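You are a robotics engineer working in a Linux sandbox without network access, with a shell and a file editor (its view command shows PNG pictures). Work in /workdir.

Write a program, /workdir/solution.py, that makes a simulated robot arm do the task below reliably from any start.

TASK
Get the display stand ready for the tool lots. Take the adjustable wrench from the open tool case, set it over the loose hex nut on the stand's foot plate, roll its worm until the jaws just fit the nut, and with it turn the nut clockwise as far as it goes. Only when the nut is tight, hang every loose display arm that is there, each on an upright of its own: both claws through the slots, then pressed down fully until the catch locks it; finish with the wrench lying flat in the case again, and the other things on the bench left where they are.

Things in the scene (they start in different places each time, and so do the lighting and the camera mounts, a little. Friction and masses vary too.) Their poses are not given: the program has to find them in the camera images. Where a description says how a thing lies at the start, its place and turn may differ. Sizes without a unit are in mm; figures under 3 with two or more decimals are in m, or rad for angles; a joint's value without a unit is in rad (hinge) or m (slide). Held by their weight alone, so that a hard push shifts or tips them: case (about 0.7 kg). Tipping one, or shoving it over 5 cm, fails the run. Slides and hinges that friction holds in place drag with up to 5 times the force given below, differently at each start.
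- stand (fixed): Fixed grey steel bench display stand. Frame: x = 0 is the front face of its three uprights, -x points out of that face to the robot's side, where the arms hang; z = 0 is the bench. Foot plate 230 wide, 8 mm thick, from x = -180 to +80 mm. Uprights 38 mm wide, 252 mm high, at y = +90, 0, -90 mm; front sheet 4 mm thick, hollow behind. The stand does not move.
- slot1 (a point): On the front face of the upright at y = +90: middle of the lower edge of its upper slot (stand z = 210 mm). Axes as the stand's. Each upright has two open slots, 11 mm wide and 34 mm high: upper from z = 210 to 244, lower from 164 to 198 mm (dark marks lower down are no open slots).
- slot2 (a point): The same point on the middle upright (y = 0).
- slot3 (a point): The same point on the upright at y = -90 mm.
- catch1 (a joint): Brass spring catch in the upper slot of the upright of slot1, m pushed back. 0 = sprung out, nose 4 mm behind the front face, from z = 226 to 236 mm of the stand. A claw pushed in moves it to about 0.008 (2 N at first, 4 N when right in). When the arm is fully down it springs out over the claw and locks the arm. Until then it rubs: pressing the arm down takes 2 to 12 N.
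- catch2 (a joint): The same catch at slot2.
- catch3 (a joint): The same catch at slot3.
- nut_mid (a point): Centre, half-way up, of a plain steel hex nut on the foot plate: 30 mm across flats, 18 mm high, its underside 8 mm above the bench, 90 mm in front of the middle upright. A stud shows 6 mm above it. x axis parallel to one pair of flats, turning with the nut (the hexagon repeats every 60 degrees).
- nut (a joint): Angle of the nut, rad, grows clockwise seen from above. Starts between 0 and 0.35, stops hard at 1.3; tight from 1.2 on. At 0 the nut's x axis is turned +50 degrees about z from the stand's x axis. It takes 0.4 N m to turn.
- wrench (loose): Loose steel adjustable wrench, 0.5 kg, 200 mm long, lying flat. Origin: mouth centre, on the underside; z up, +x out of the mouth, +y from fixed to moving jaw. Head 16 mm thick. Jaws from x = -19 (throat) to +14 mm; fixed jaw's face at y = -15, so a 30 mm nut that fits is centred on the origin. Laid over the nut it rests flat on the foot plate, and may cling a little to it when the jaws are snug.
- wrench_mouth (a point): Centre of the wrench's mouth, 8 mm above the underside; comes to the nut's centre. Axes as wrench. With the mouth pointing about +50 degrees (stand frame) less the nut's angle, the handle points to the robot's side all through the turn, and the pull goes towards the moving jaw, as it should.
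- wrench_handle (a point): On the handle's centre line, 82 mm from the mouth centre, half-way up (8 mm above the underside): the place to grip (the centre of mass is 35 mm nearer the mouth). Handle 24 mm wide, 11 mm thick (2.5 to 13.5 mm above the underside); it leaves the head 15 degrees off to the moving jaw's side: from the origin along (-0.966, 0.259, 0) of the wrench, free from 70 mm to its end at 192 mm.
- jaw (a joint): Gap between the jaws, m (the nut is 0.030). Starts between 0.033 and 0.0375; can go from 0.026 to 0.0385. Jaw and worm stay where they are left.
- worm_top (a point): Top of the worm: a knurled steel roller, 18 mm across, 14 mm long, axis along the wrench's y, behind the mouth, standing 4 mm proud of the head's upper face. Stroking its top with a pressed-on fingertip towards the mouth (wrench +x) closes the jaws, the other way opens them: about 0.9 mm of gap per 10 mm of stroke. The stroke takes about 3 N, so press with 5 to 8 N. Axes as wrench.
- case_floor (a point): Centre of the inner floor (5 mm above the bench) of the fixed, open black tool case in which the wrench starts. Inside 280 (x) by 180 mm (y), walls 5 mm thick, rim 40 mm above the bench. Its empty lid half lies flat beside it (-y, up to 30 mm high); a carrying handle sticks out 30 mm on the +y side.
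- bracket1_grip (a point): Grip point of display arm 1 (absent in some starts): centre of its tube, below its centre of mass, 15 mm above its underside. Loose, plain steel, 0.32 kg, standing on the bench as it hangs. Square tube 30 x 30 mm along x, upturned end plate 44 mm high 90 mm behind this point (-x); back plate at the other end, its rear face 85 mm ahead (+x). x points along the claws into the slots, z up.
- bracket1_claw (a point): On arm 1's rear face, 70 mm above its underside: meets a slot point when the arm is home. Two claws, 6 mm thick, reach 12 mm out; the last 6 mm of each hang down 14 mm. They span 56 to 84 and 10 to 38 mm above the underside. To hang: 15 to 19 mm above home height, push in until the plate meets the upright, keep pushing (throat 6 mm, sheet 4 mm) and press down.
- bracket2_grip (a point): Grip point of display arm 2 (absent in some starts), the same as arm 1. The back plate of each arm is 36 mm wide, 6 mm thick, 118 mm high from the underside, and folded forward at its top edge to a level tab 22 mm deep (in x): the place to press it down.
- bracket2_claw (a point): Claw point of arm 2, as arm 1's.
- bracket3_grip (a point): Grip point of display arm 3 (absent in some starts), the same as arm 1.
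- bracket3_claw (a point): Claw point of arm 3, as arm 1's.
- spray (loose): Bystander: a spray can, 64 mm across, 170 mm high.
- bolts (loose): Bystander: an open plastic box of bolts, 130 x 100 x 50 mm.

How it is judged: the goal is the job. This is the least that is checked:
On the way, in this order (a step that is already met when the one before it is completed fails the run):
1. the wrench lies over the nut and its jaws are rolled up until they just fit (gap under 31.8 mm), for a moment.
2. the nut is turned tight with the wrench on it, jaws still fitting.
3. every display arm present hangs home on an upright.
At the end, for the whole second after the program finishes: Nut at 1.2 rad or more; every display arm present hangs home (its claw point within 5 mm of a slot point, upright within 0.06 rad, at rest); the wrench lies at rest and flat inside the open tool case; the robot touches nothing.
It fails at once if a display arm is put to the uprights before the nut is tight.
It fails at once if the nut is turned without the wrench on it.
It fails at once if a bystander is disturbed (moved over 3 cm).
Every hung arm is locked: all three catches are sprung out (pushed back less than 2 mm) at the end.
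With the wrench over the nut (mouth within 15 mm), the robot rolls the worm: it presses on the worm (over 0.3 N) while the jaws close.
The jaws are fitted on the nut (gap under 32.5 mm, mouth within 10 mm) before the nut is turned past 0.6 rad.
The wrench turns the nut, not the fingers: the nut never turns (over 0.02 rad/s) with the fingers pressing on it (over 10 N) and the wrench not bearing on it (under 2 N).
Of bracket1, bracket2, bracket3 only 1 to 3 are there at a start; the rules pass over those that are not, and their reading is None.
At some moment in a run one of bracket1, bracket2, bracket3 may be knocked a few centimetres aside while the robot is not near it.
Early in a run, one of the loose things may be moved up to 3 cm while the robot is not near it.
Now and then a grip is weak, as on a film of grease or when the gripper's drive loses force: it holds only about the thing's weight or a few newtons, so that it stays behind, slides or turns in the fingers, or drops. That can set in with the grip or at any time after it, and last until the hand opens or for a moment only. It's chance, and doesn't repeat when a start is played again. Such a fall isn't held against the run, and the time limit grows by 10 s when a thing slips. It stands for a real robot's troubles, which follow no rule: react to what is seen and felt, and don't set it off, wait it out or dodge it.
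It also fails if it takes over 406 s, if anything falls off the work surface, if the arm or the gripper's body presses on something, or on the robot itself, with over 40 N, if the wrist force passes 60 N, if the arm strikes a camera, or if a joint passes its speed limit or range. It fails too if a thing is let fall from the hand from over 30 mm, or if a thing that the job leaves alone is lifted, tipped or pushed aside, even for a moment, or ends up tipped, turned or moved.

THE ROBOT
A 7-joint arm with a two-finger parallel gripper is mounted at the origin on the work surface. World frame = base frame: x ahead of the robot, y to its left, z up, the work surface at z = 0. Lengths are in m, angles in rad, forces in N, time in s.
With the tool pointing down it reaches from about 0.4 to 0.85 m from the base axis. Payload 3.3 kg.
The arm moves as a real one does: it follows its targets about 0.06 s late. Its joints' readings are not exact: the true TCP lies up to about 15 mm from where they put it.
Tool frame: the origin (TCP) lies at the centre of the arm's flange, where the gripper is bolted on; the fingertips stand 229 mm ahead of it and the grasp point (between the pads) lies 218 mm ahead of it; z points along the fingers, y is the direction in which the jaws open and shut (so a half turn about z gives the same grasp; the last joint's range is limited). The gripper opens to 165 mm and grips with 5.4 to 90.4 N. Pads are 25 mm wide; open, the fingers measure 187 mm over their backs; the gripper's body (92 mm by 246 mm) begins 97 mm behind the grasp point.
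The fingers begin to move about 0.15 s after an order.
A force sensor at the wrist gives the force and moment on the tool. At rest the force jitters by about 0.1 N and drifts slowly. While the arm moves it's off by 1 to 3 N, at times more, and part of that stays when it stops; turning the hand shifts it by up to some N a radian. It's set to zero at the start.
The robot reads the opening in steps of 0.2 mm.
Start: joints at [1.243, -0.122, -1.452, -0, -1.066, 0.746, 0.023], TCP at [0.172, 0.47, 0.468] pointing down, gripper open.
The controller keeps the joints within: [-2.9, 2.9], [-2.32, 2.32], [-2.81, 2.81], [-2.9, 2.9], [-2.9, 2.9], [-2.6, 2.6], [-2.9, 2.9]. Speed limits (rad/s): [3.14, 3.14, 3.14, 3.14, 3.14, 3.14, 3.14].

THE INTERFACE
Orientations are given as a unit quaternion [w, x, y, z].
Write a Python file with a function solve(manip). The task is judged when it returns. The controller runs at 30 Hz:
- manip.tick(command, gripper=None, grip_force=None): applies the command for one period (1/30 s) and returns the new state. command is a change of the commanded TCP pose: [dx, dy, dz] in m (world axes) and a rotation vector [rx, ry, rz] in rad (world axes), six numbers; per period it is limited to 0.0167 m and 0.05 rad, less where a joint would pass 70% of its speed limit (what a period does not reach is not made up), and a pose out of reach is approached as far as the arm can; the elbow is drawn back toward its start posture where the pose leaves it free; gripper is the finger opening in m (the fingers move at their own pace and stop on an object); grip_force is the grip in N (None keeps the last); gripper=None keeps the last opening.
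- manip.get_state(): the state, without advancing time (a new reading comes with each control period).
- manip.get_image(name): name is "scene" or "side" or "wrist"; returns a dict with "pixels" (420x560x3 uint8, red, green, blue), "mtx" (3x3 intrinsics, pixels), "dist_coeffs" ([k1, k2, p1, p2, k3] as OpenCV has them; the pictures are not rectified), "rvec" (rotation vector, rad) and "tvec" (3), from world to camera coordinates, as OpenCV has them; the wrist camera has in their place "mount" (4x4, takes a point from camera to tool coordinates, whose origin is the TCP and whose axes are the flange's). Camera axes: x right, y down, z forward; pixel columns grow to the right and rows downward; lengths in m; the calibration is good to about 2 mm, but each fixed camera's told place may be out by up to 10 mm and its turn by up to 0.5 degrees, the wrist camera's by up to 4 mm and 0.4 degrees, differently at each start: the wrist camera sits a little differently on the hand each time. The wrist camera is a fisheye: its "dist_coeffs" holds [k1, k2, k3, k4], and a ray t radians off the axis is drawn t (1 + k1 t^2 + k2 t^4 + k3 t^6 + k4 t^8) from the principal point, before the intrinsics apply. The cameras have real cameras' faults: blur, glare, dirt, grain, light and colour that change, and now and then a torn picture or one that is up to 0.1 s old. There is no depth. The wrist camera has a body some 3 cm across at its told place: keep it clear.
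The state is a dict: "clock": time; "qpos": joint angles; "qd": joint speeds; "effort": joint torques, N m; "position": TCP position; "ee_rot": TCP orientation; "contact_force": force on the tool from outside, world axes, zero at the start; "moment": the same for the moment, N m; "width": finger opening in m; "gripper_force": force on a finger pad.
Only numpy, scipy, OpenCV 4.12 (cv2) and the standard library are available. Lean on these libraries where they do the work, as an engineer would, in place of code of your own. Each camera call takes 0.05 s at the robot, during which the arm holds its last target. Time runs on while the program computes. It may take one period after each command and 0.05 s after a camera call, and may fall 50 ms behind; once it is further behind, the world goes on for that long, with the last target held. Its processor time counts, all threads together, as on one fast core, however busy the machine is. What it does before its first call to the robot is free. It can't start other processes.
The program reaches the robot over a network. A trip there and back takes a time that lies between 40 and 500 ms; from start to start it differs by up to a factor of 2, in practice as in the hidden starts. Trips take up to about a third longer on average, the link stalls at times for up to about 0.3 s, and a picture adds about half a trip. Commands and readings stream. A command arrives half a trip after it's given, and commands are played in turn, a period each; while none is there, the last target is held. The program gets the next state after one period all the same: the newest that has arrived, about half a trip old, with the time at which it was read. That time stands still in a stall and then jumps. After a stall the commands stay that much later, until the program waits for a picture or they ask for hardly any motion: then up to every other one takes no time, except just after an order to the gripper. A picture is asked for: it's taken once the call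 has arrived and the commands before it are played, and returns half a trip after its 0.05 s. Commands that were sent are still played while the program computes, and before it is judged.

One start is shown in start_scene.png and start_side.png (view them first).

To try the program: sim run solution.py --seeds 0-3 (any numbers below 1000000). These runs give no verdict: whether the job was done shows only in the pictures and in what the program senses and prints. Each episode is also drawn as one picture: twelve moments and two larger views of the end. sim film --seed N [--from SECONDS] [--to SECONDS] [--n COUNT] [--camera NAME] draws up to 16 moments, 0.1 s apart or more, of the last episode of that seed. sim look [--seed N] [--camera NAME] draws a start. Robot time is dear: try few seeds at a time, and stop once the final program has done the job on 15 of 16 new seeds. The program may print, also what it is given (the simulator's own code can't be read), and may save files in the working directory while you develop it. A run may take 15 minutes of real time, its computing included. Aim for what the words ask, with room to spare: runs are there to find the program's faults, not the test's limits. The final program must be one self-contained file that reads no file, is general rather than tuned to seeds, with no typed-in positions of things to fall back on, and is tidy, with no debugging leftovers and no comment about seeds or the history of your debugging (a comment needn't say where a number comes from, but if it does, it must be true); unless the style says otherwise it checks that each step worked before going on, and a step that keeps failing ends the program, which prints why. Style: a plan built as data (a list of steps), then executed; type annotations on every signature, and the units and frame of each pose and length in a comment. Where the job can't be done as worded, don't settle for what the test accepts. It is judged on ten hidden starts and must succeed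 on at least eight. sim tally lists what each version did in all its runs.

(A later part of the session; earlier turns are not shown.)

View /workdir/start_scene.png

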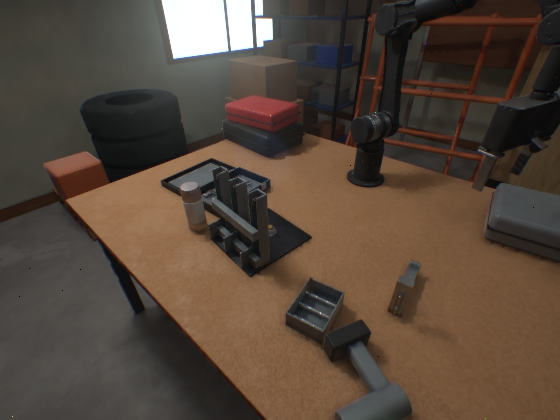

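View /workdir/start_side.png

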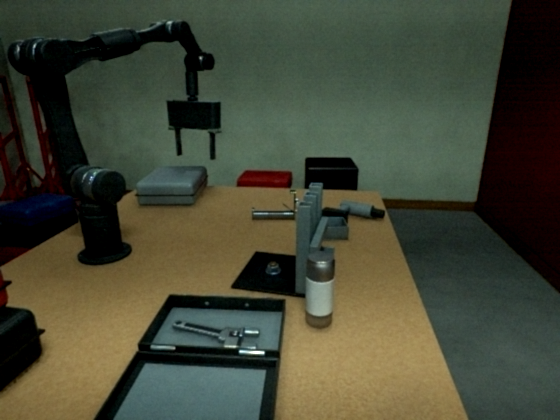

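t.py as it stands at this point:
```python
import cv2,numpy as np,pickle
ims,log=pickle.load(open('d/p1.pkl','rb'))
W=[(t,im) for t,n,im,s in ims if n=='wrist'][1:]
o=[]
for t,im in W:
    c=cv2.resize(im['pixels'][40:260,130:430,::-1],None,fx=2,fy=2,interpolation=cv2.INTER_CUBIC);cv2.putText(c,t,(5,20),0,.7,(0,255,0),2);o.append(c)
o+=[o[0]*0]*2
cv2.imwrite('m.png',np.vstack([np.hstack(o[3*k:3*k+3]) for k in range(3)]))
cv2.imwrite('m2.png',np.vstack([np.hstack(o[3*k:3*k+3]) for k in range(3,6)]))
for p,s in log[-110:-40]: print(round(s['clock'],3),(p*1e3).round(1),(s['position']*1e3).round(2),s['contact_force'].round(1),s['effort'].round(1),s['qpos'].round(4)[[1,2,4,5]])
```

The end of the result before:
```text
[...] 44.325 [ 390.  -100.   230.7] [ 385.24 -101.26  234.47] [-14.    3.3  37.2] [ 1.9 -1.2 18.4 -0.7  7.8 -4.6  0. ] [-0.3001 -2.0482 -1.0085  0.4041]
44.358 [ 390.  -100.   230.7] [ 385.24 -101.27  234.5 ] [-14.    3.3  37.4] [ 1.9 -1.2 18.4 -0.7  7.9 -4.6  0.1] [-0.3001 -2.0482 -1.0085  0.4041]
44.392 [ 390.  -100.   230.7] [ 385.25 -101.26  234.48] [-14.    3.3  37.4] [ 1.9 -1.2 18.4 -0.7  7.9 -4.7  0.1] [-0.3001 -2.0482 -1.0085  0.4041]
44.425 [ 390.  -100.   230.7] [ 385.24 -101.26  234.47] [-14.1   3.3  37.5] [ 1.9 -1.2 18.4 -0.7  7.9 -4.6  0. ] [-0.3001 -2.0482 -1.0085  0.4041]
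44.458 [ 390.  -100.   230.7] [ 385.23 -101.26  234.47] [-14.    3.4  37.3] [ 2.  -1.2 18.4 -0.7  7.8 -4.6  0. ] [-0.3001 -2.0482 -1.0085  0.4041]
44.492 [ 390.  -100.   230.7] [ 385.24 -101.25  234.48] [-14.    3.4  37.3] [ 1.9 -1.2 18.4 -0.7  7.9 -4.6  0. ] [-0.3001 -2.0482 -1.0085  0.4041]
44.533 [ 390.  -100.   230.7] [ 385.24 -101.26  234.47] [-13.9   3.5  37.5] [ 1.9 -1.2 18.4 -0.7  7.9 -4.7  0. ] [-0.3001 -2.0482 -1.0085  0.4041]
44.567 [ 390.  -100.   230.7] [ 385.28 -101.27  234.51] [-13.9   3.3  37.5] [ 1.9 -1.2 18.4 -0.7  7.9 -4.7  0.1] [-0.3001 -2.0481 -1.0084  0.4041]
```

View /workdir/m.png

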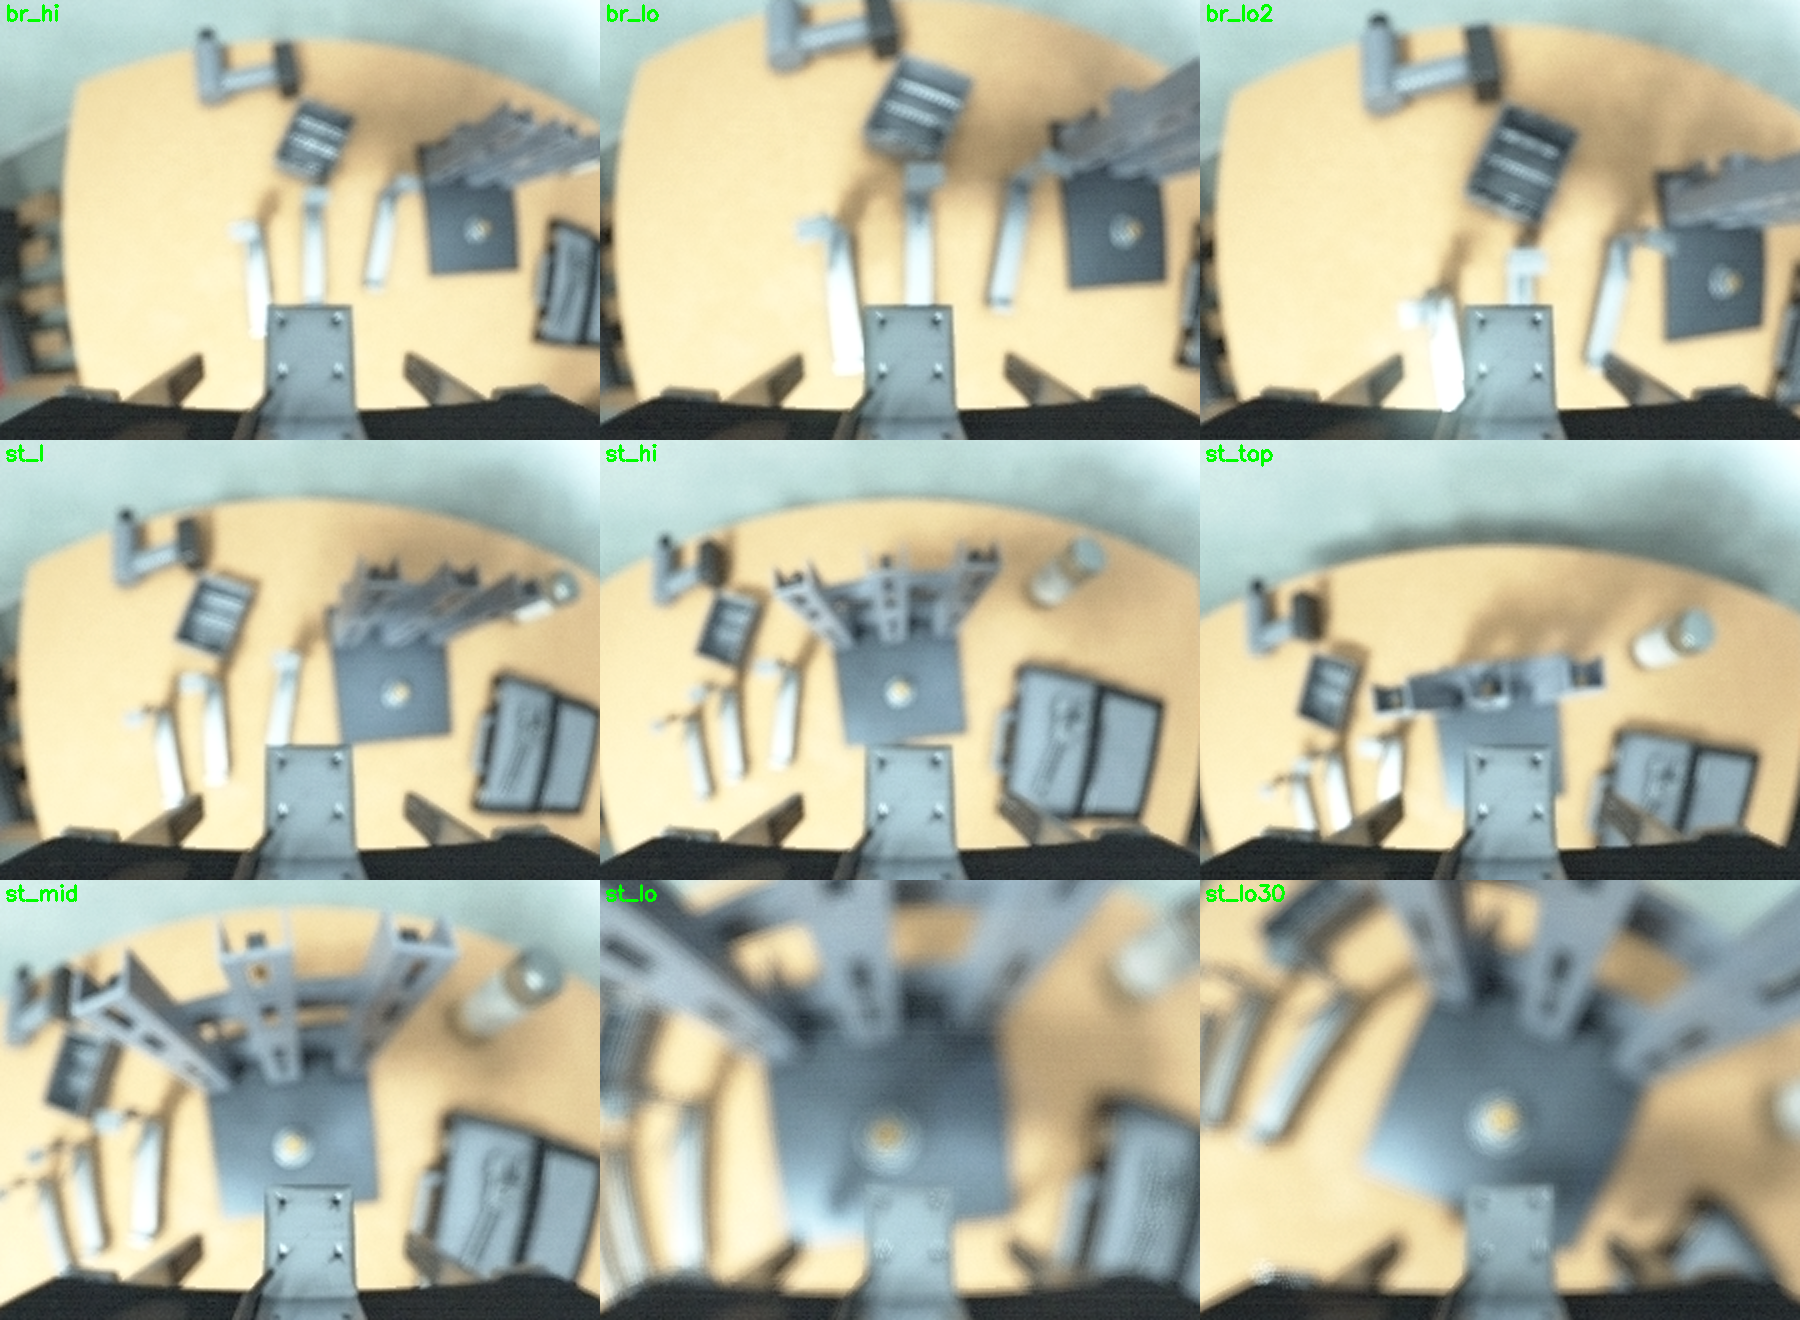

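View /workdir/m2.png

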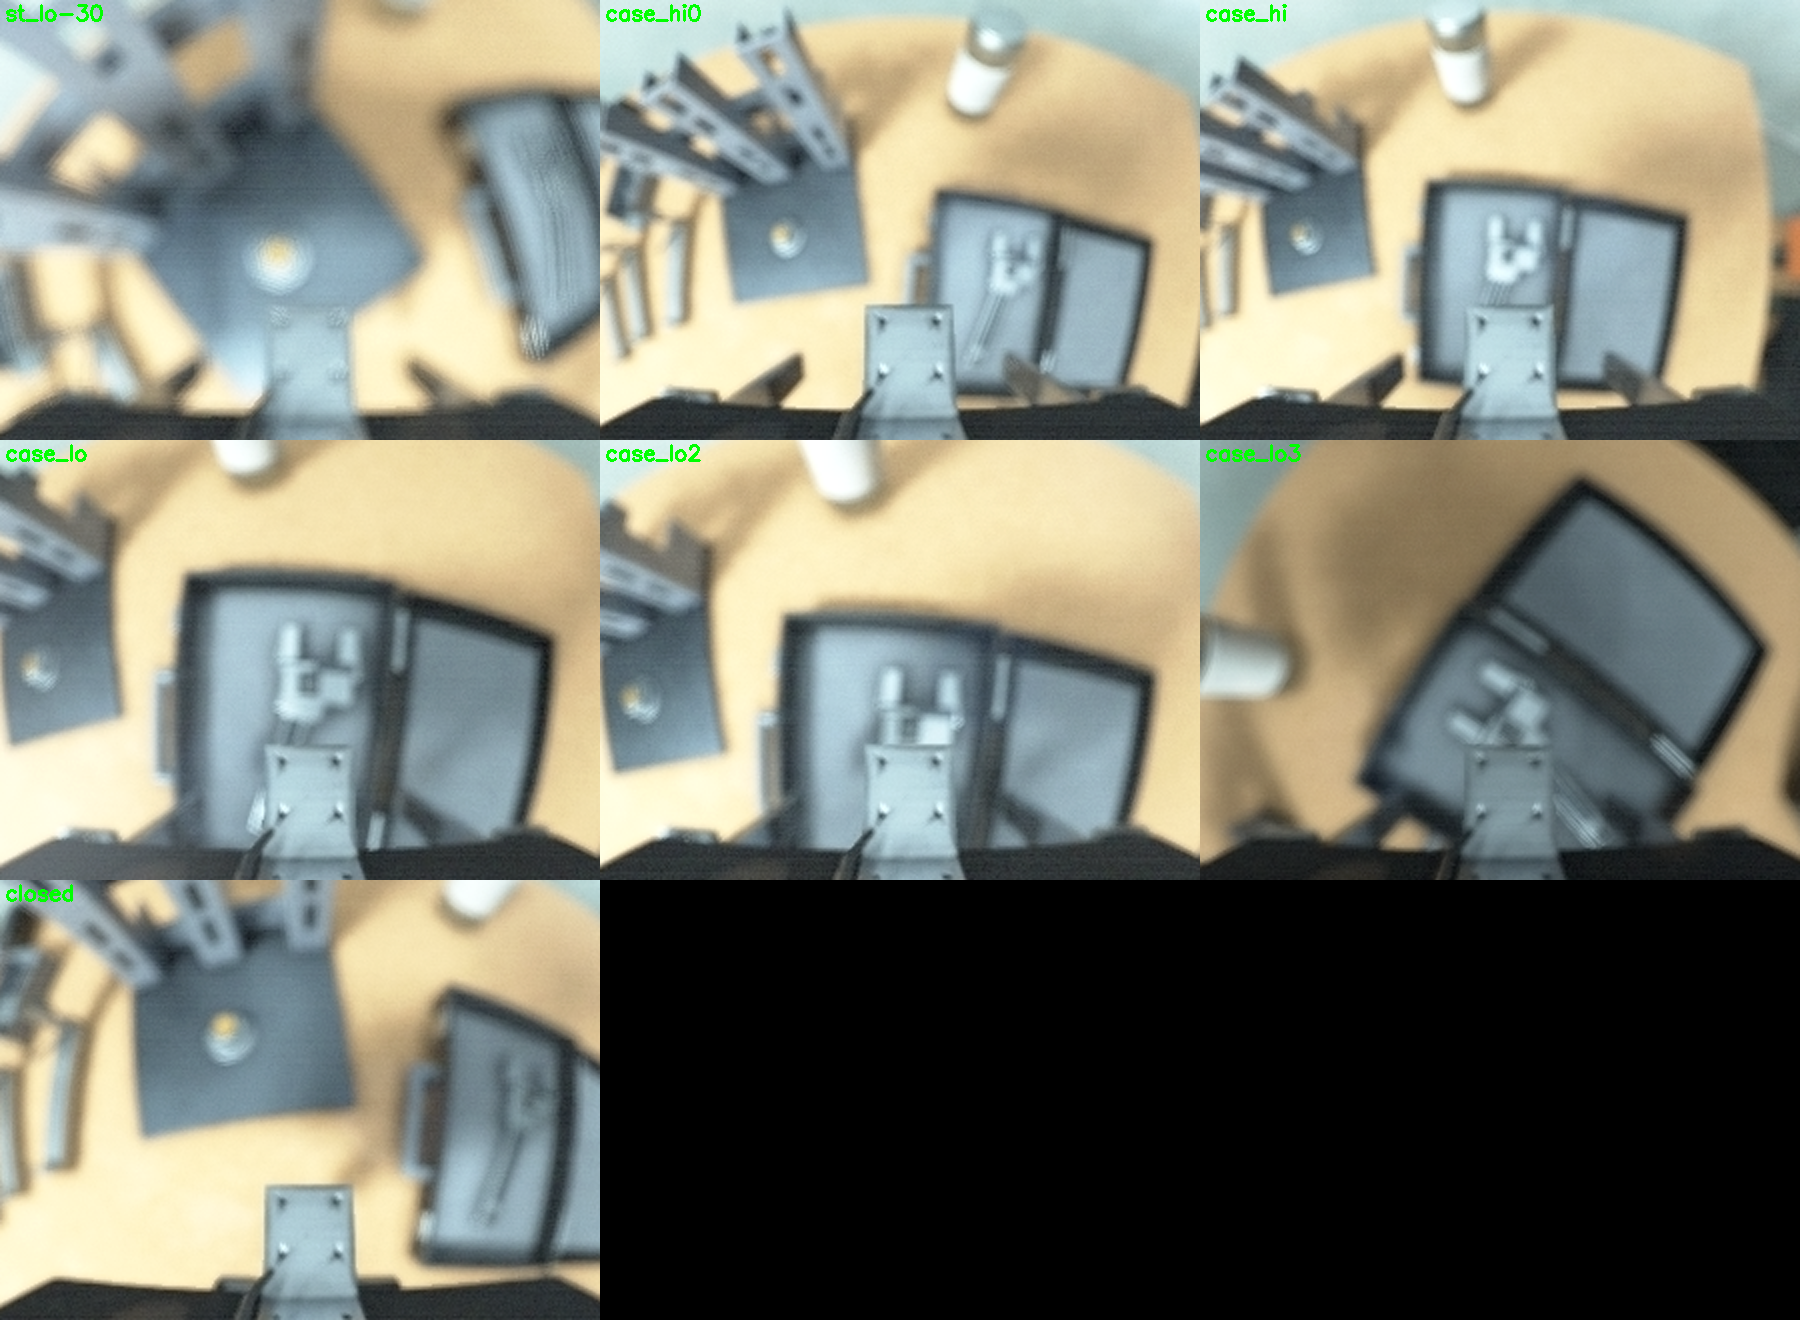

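```bash
cd /workdir; cat > u.py <<'E'
import cv2,numpy as np,pickle
from scipy.spatial.transform import Rotation as Rot
np.set_printoptions(precision=4,suppress=True,linewidth=160)
def proj(im,s,P):
    if 'mount' in im:
        T=np.eye(4);T[:3,:3]=Rot.from_quat(s['ee_rot'],scalar_first=True).as_matrix();T[:3,3]=s['position'];T=T@im['mount']
        Q=(P-T[:3,3])@T[:3,:3];r=np.hypot(Q[...,0],Q[...,1])+1e-9;t=np.arctan2(r,Q[...,2]);k=im['dist_coeffs']
        d=t*(1+k[0]*t**2+k[1]*t**4)/r;K=im['mtx']
        return np.stack([K[0,0]*Q[...,0]*d+K[0,2],K[1,1]*Q[...,1]*d+K[1,2]],-1)
    return cv2.projectPoints(P.reshape(-1,3),im['rvec'],im['tvec'],im['mtx'],im['dist_coeffs'])[0].reshape(*P.shape[:-1],2)
def ortho(im,s,c,z,hx,hy,res,yaw=0):
    X,Y=np.meshgrid(np.arange(-hx,hx,res),np.arange(hy,-hy,-res));co,si=np.cos(yaw),np.sin(yaw)
    P=np.stack([c[0]+co*X-si*Y,c[1]+si*X+co*Y,0*X+z],-1)
    return cv2.remap(im['pixels'][...,::-1].copy(),proj(im,s,P).astype('f'),None,cv2.INTER_CUBIC)
def tile(o,n):
    o=o+[o[0]*0]*(-len(o)%n);return np.vstack([np.hstack(o[i:i+n]) for i in range(0,len(o),n)])
def lab(c,t): cv2.putText(c,str(t),(5,18),0,.6,(0,255,0),2);return c
E
cat > t.py <<'E'
from u import *
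ims,log=pickle.load(open('d/p1.pkl','rb'))
cv2.imwrite('m.png',tile([lab(ortho(im,s,(.58,-.035),.03,.05,.05,.0003),t+n) for t,n,im,s in ims if t[:3] in('st_','clo')],5))
cv2.imwrite('m2.png',tile([lab(ortho(im,s,(.48,-.34),.026,.16,.1,.0004),t+n) for t,n,im,s in ims if t[:3] in('cas',)],2))
E
python3 t.py
```

View /workdir/m.png

View /workdir/m2.png

View /workdir/pics/film_2_1.png

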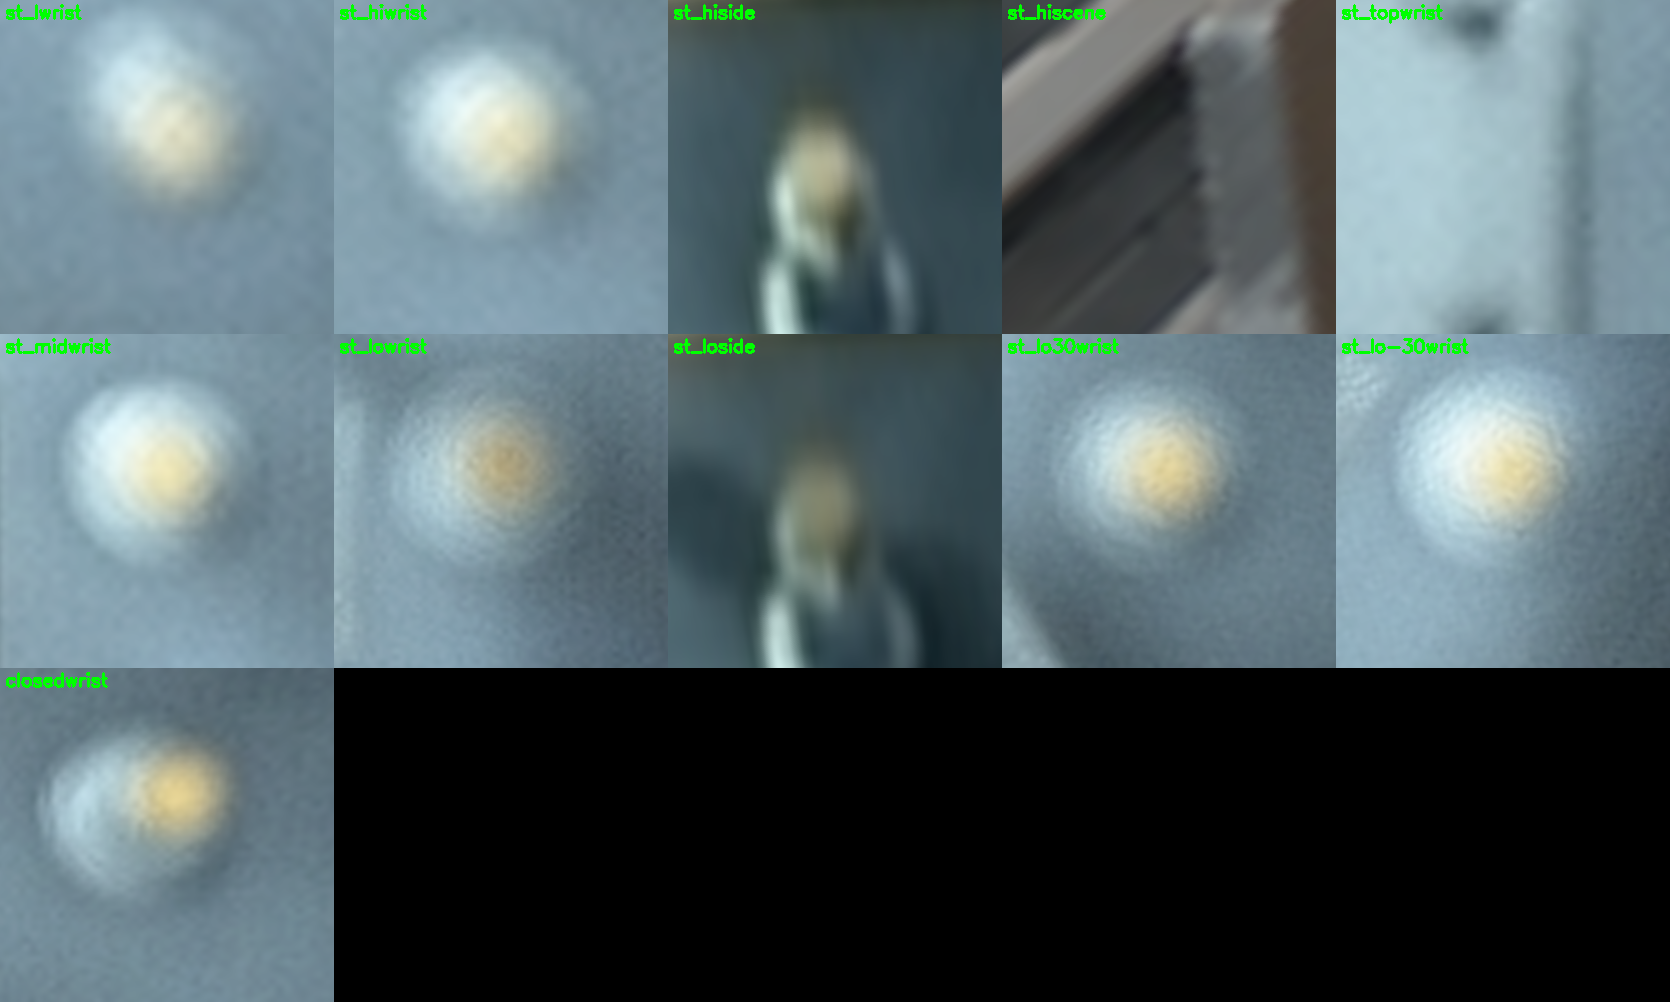

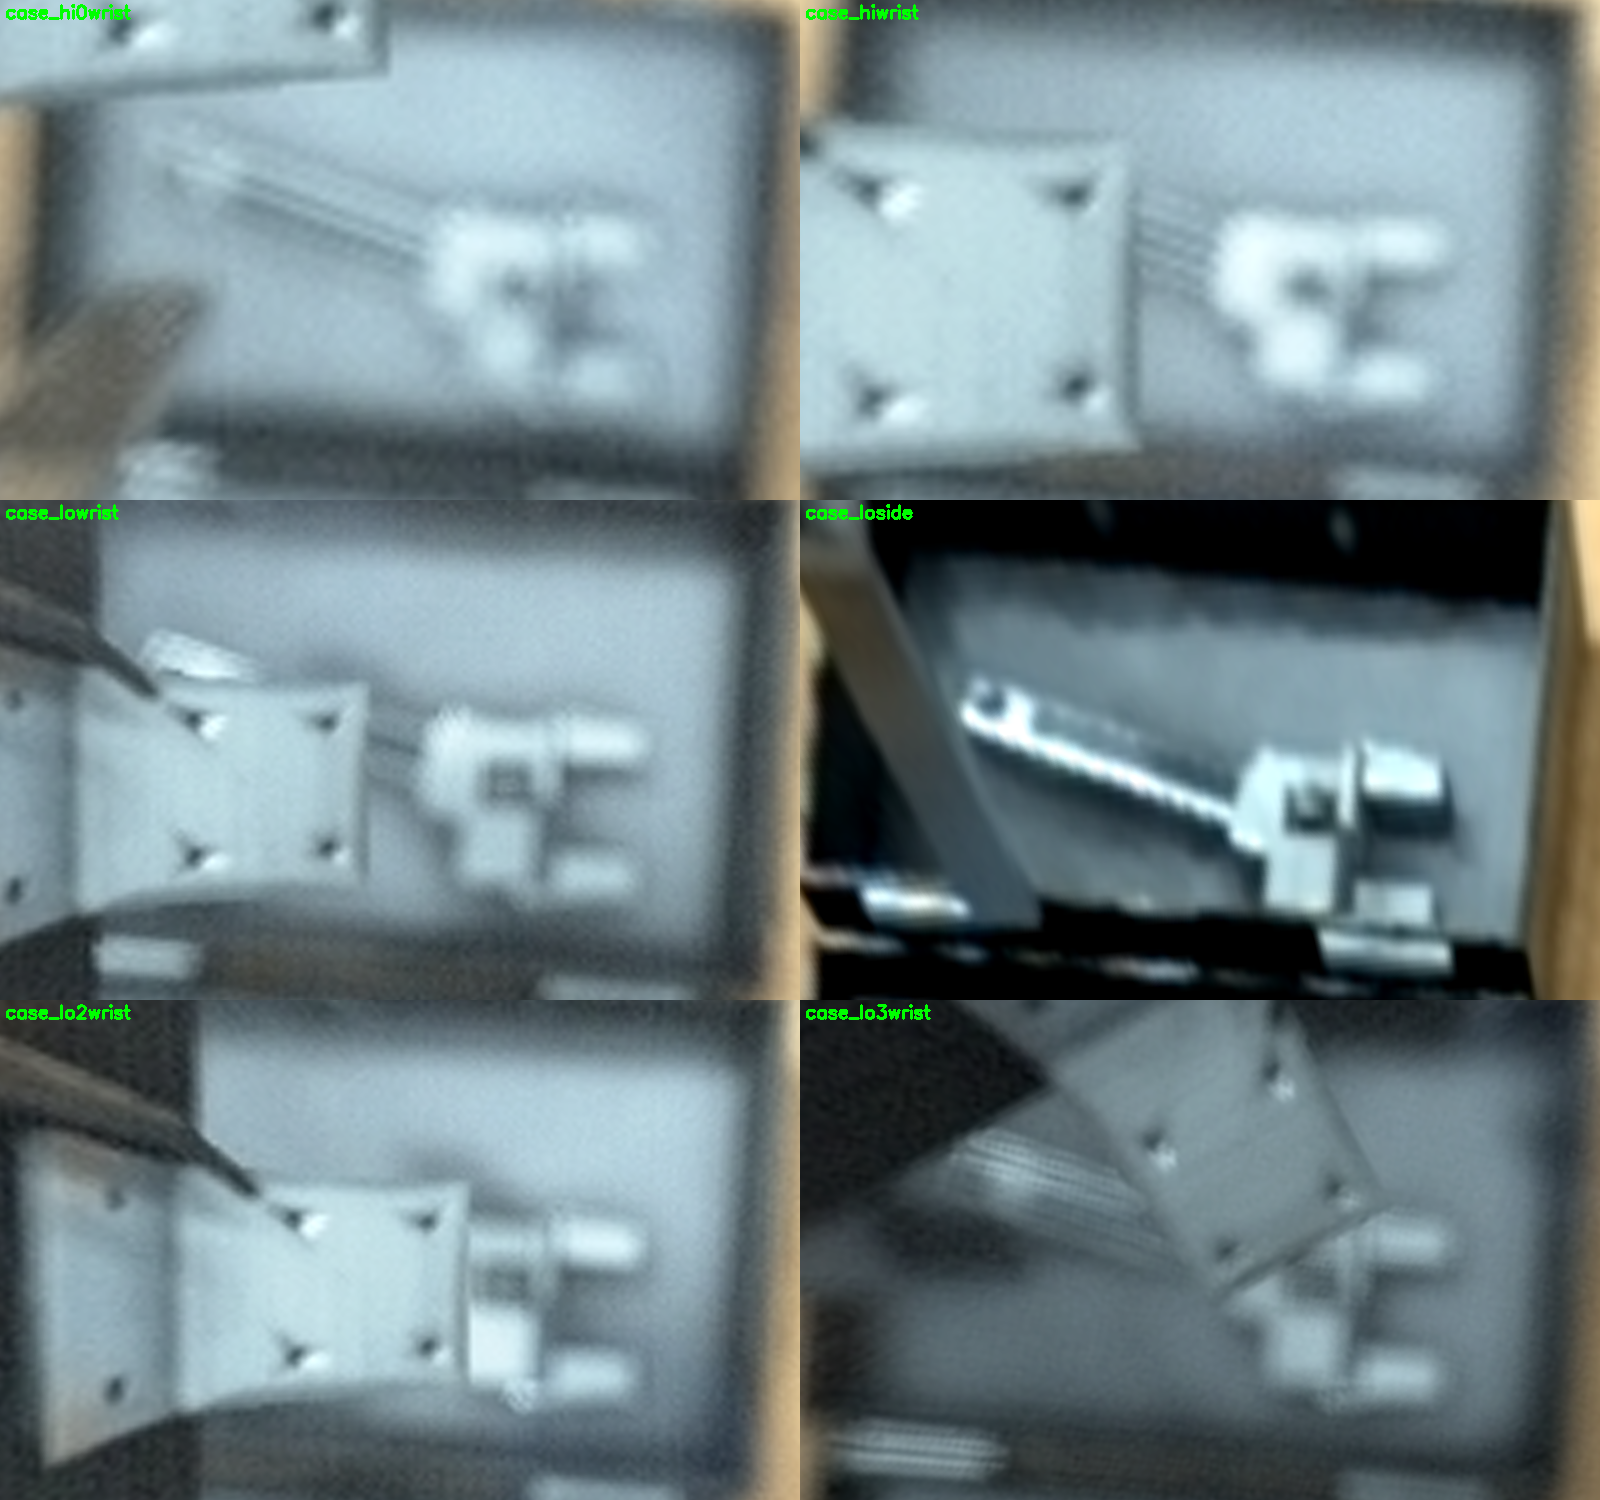

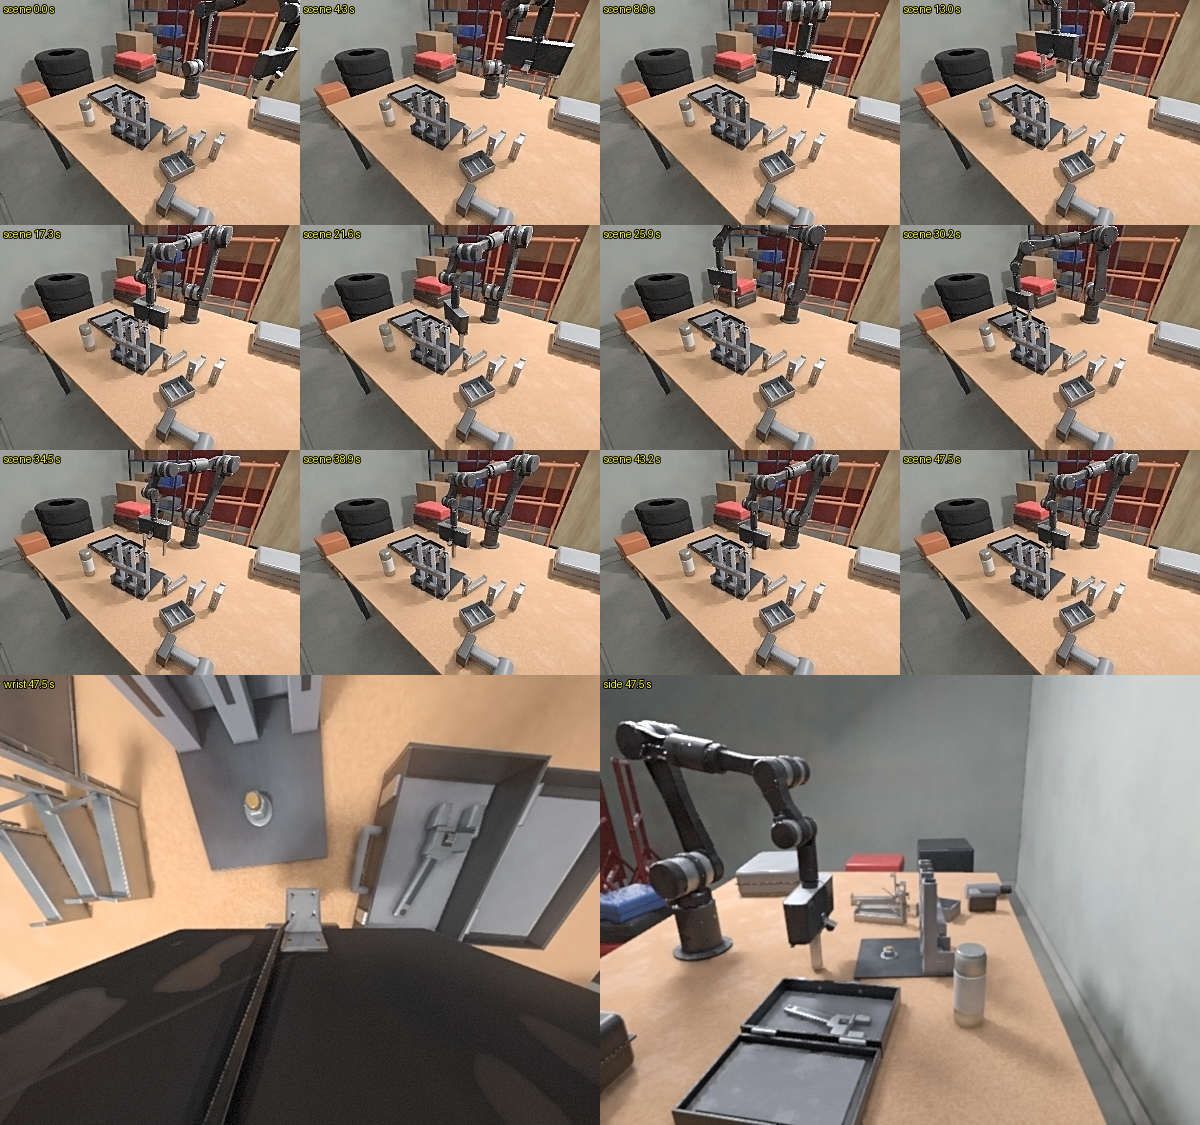

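```bash
cd /workdir; sim film --seed 1 --from 28.4 --to 28.5 --n 1 --camera wrist; sim film --seed 1 --from 16 --to 16.1 --n 1 --camera wrist;sim film --seed 1 --from 28.4 --to 28.5 --n 1 --camera side; sim film --seed 1 --n 1 --camera foo; python3 -c "
import cv2,glob
for f in sorted(glob.glob('pics/film*')): print(f,cv2.imread(f).shape)"; for s in 5 6 7 8 9 10 11 12 13 14 15 16; do sim look --seed $s --camera side;sim look --seed $s --camera scene; done >/dev/null; python3 -c "
from u import *
cv2.imwrite('m.png',tile([cv2.imread(f'pics/look_{i}.png')[150:420,30:480] for i in range(13,37)],4))"
```

View /workdir/m.png

```text
picture: /workdir/pics/part_0_1.png
picture: /workdir/pics/part_1_1.png
picture: /workdir/pics/part_2_1.png
pics/film_2_1.png (1125, 1200, 3)
refused: cameras: scene, side, wrist
```

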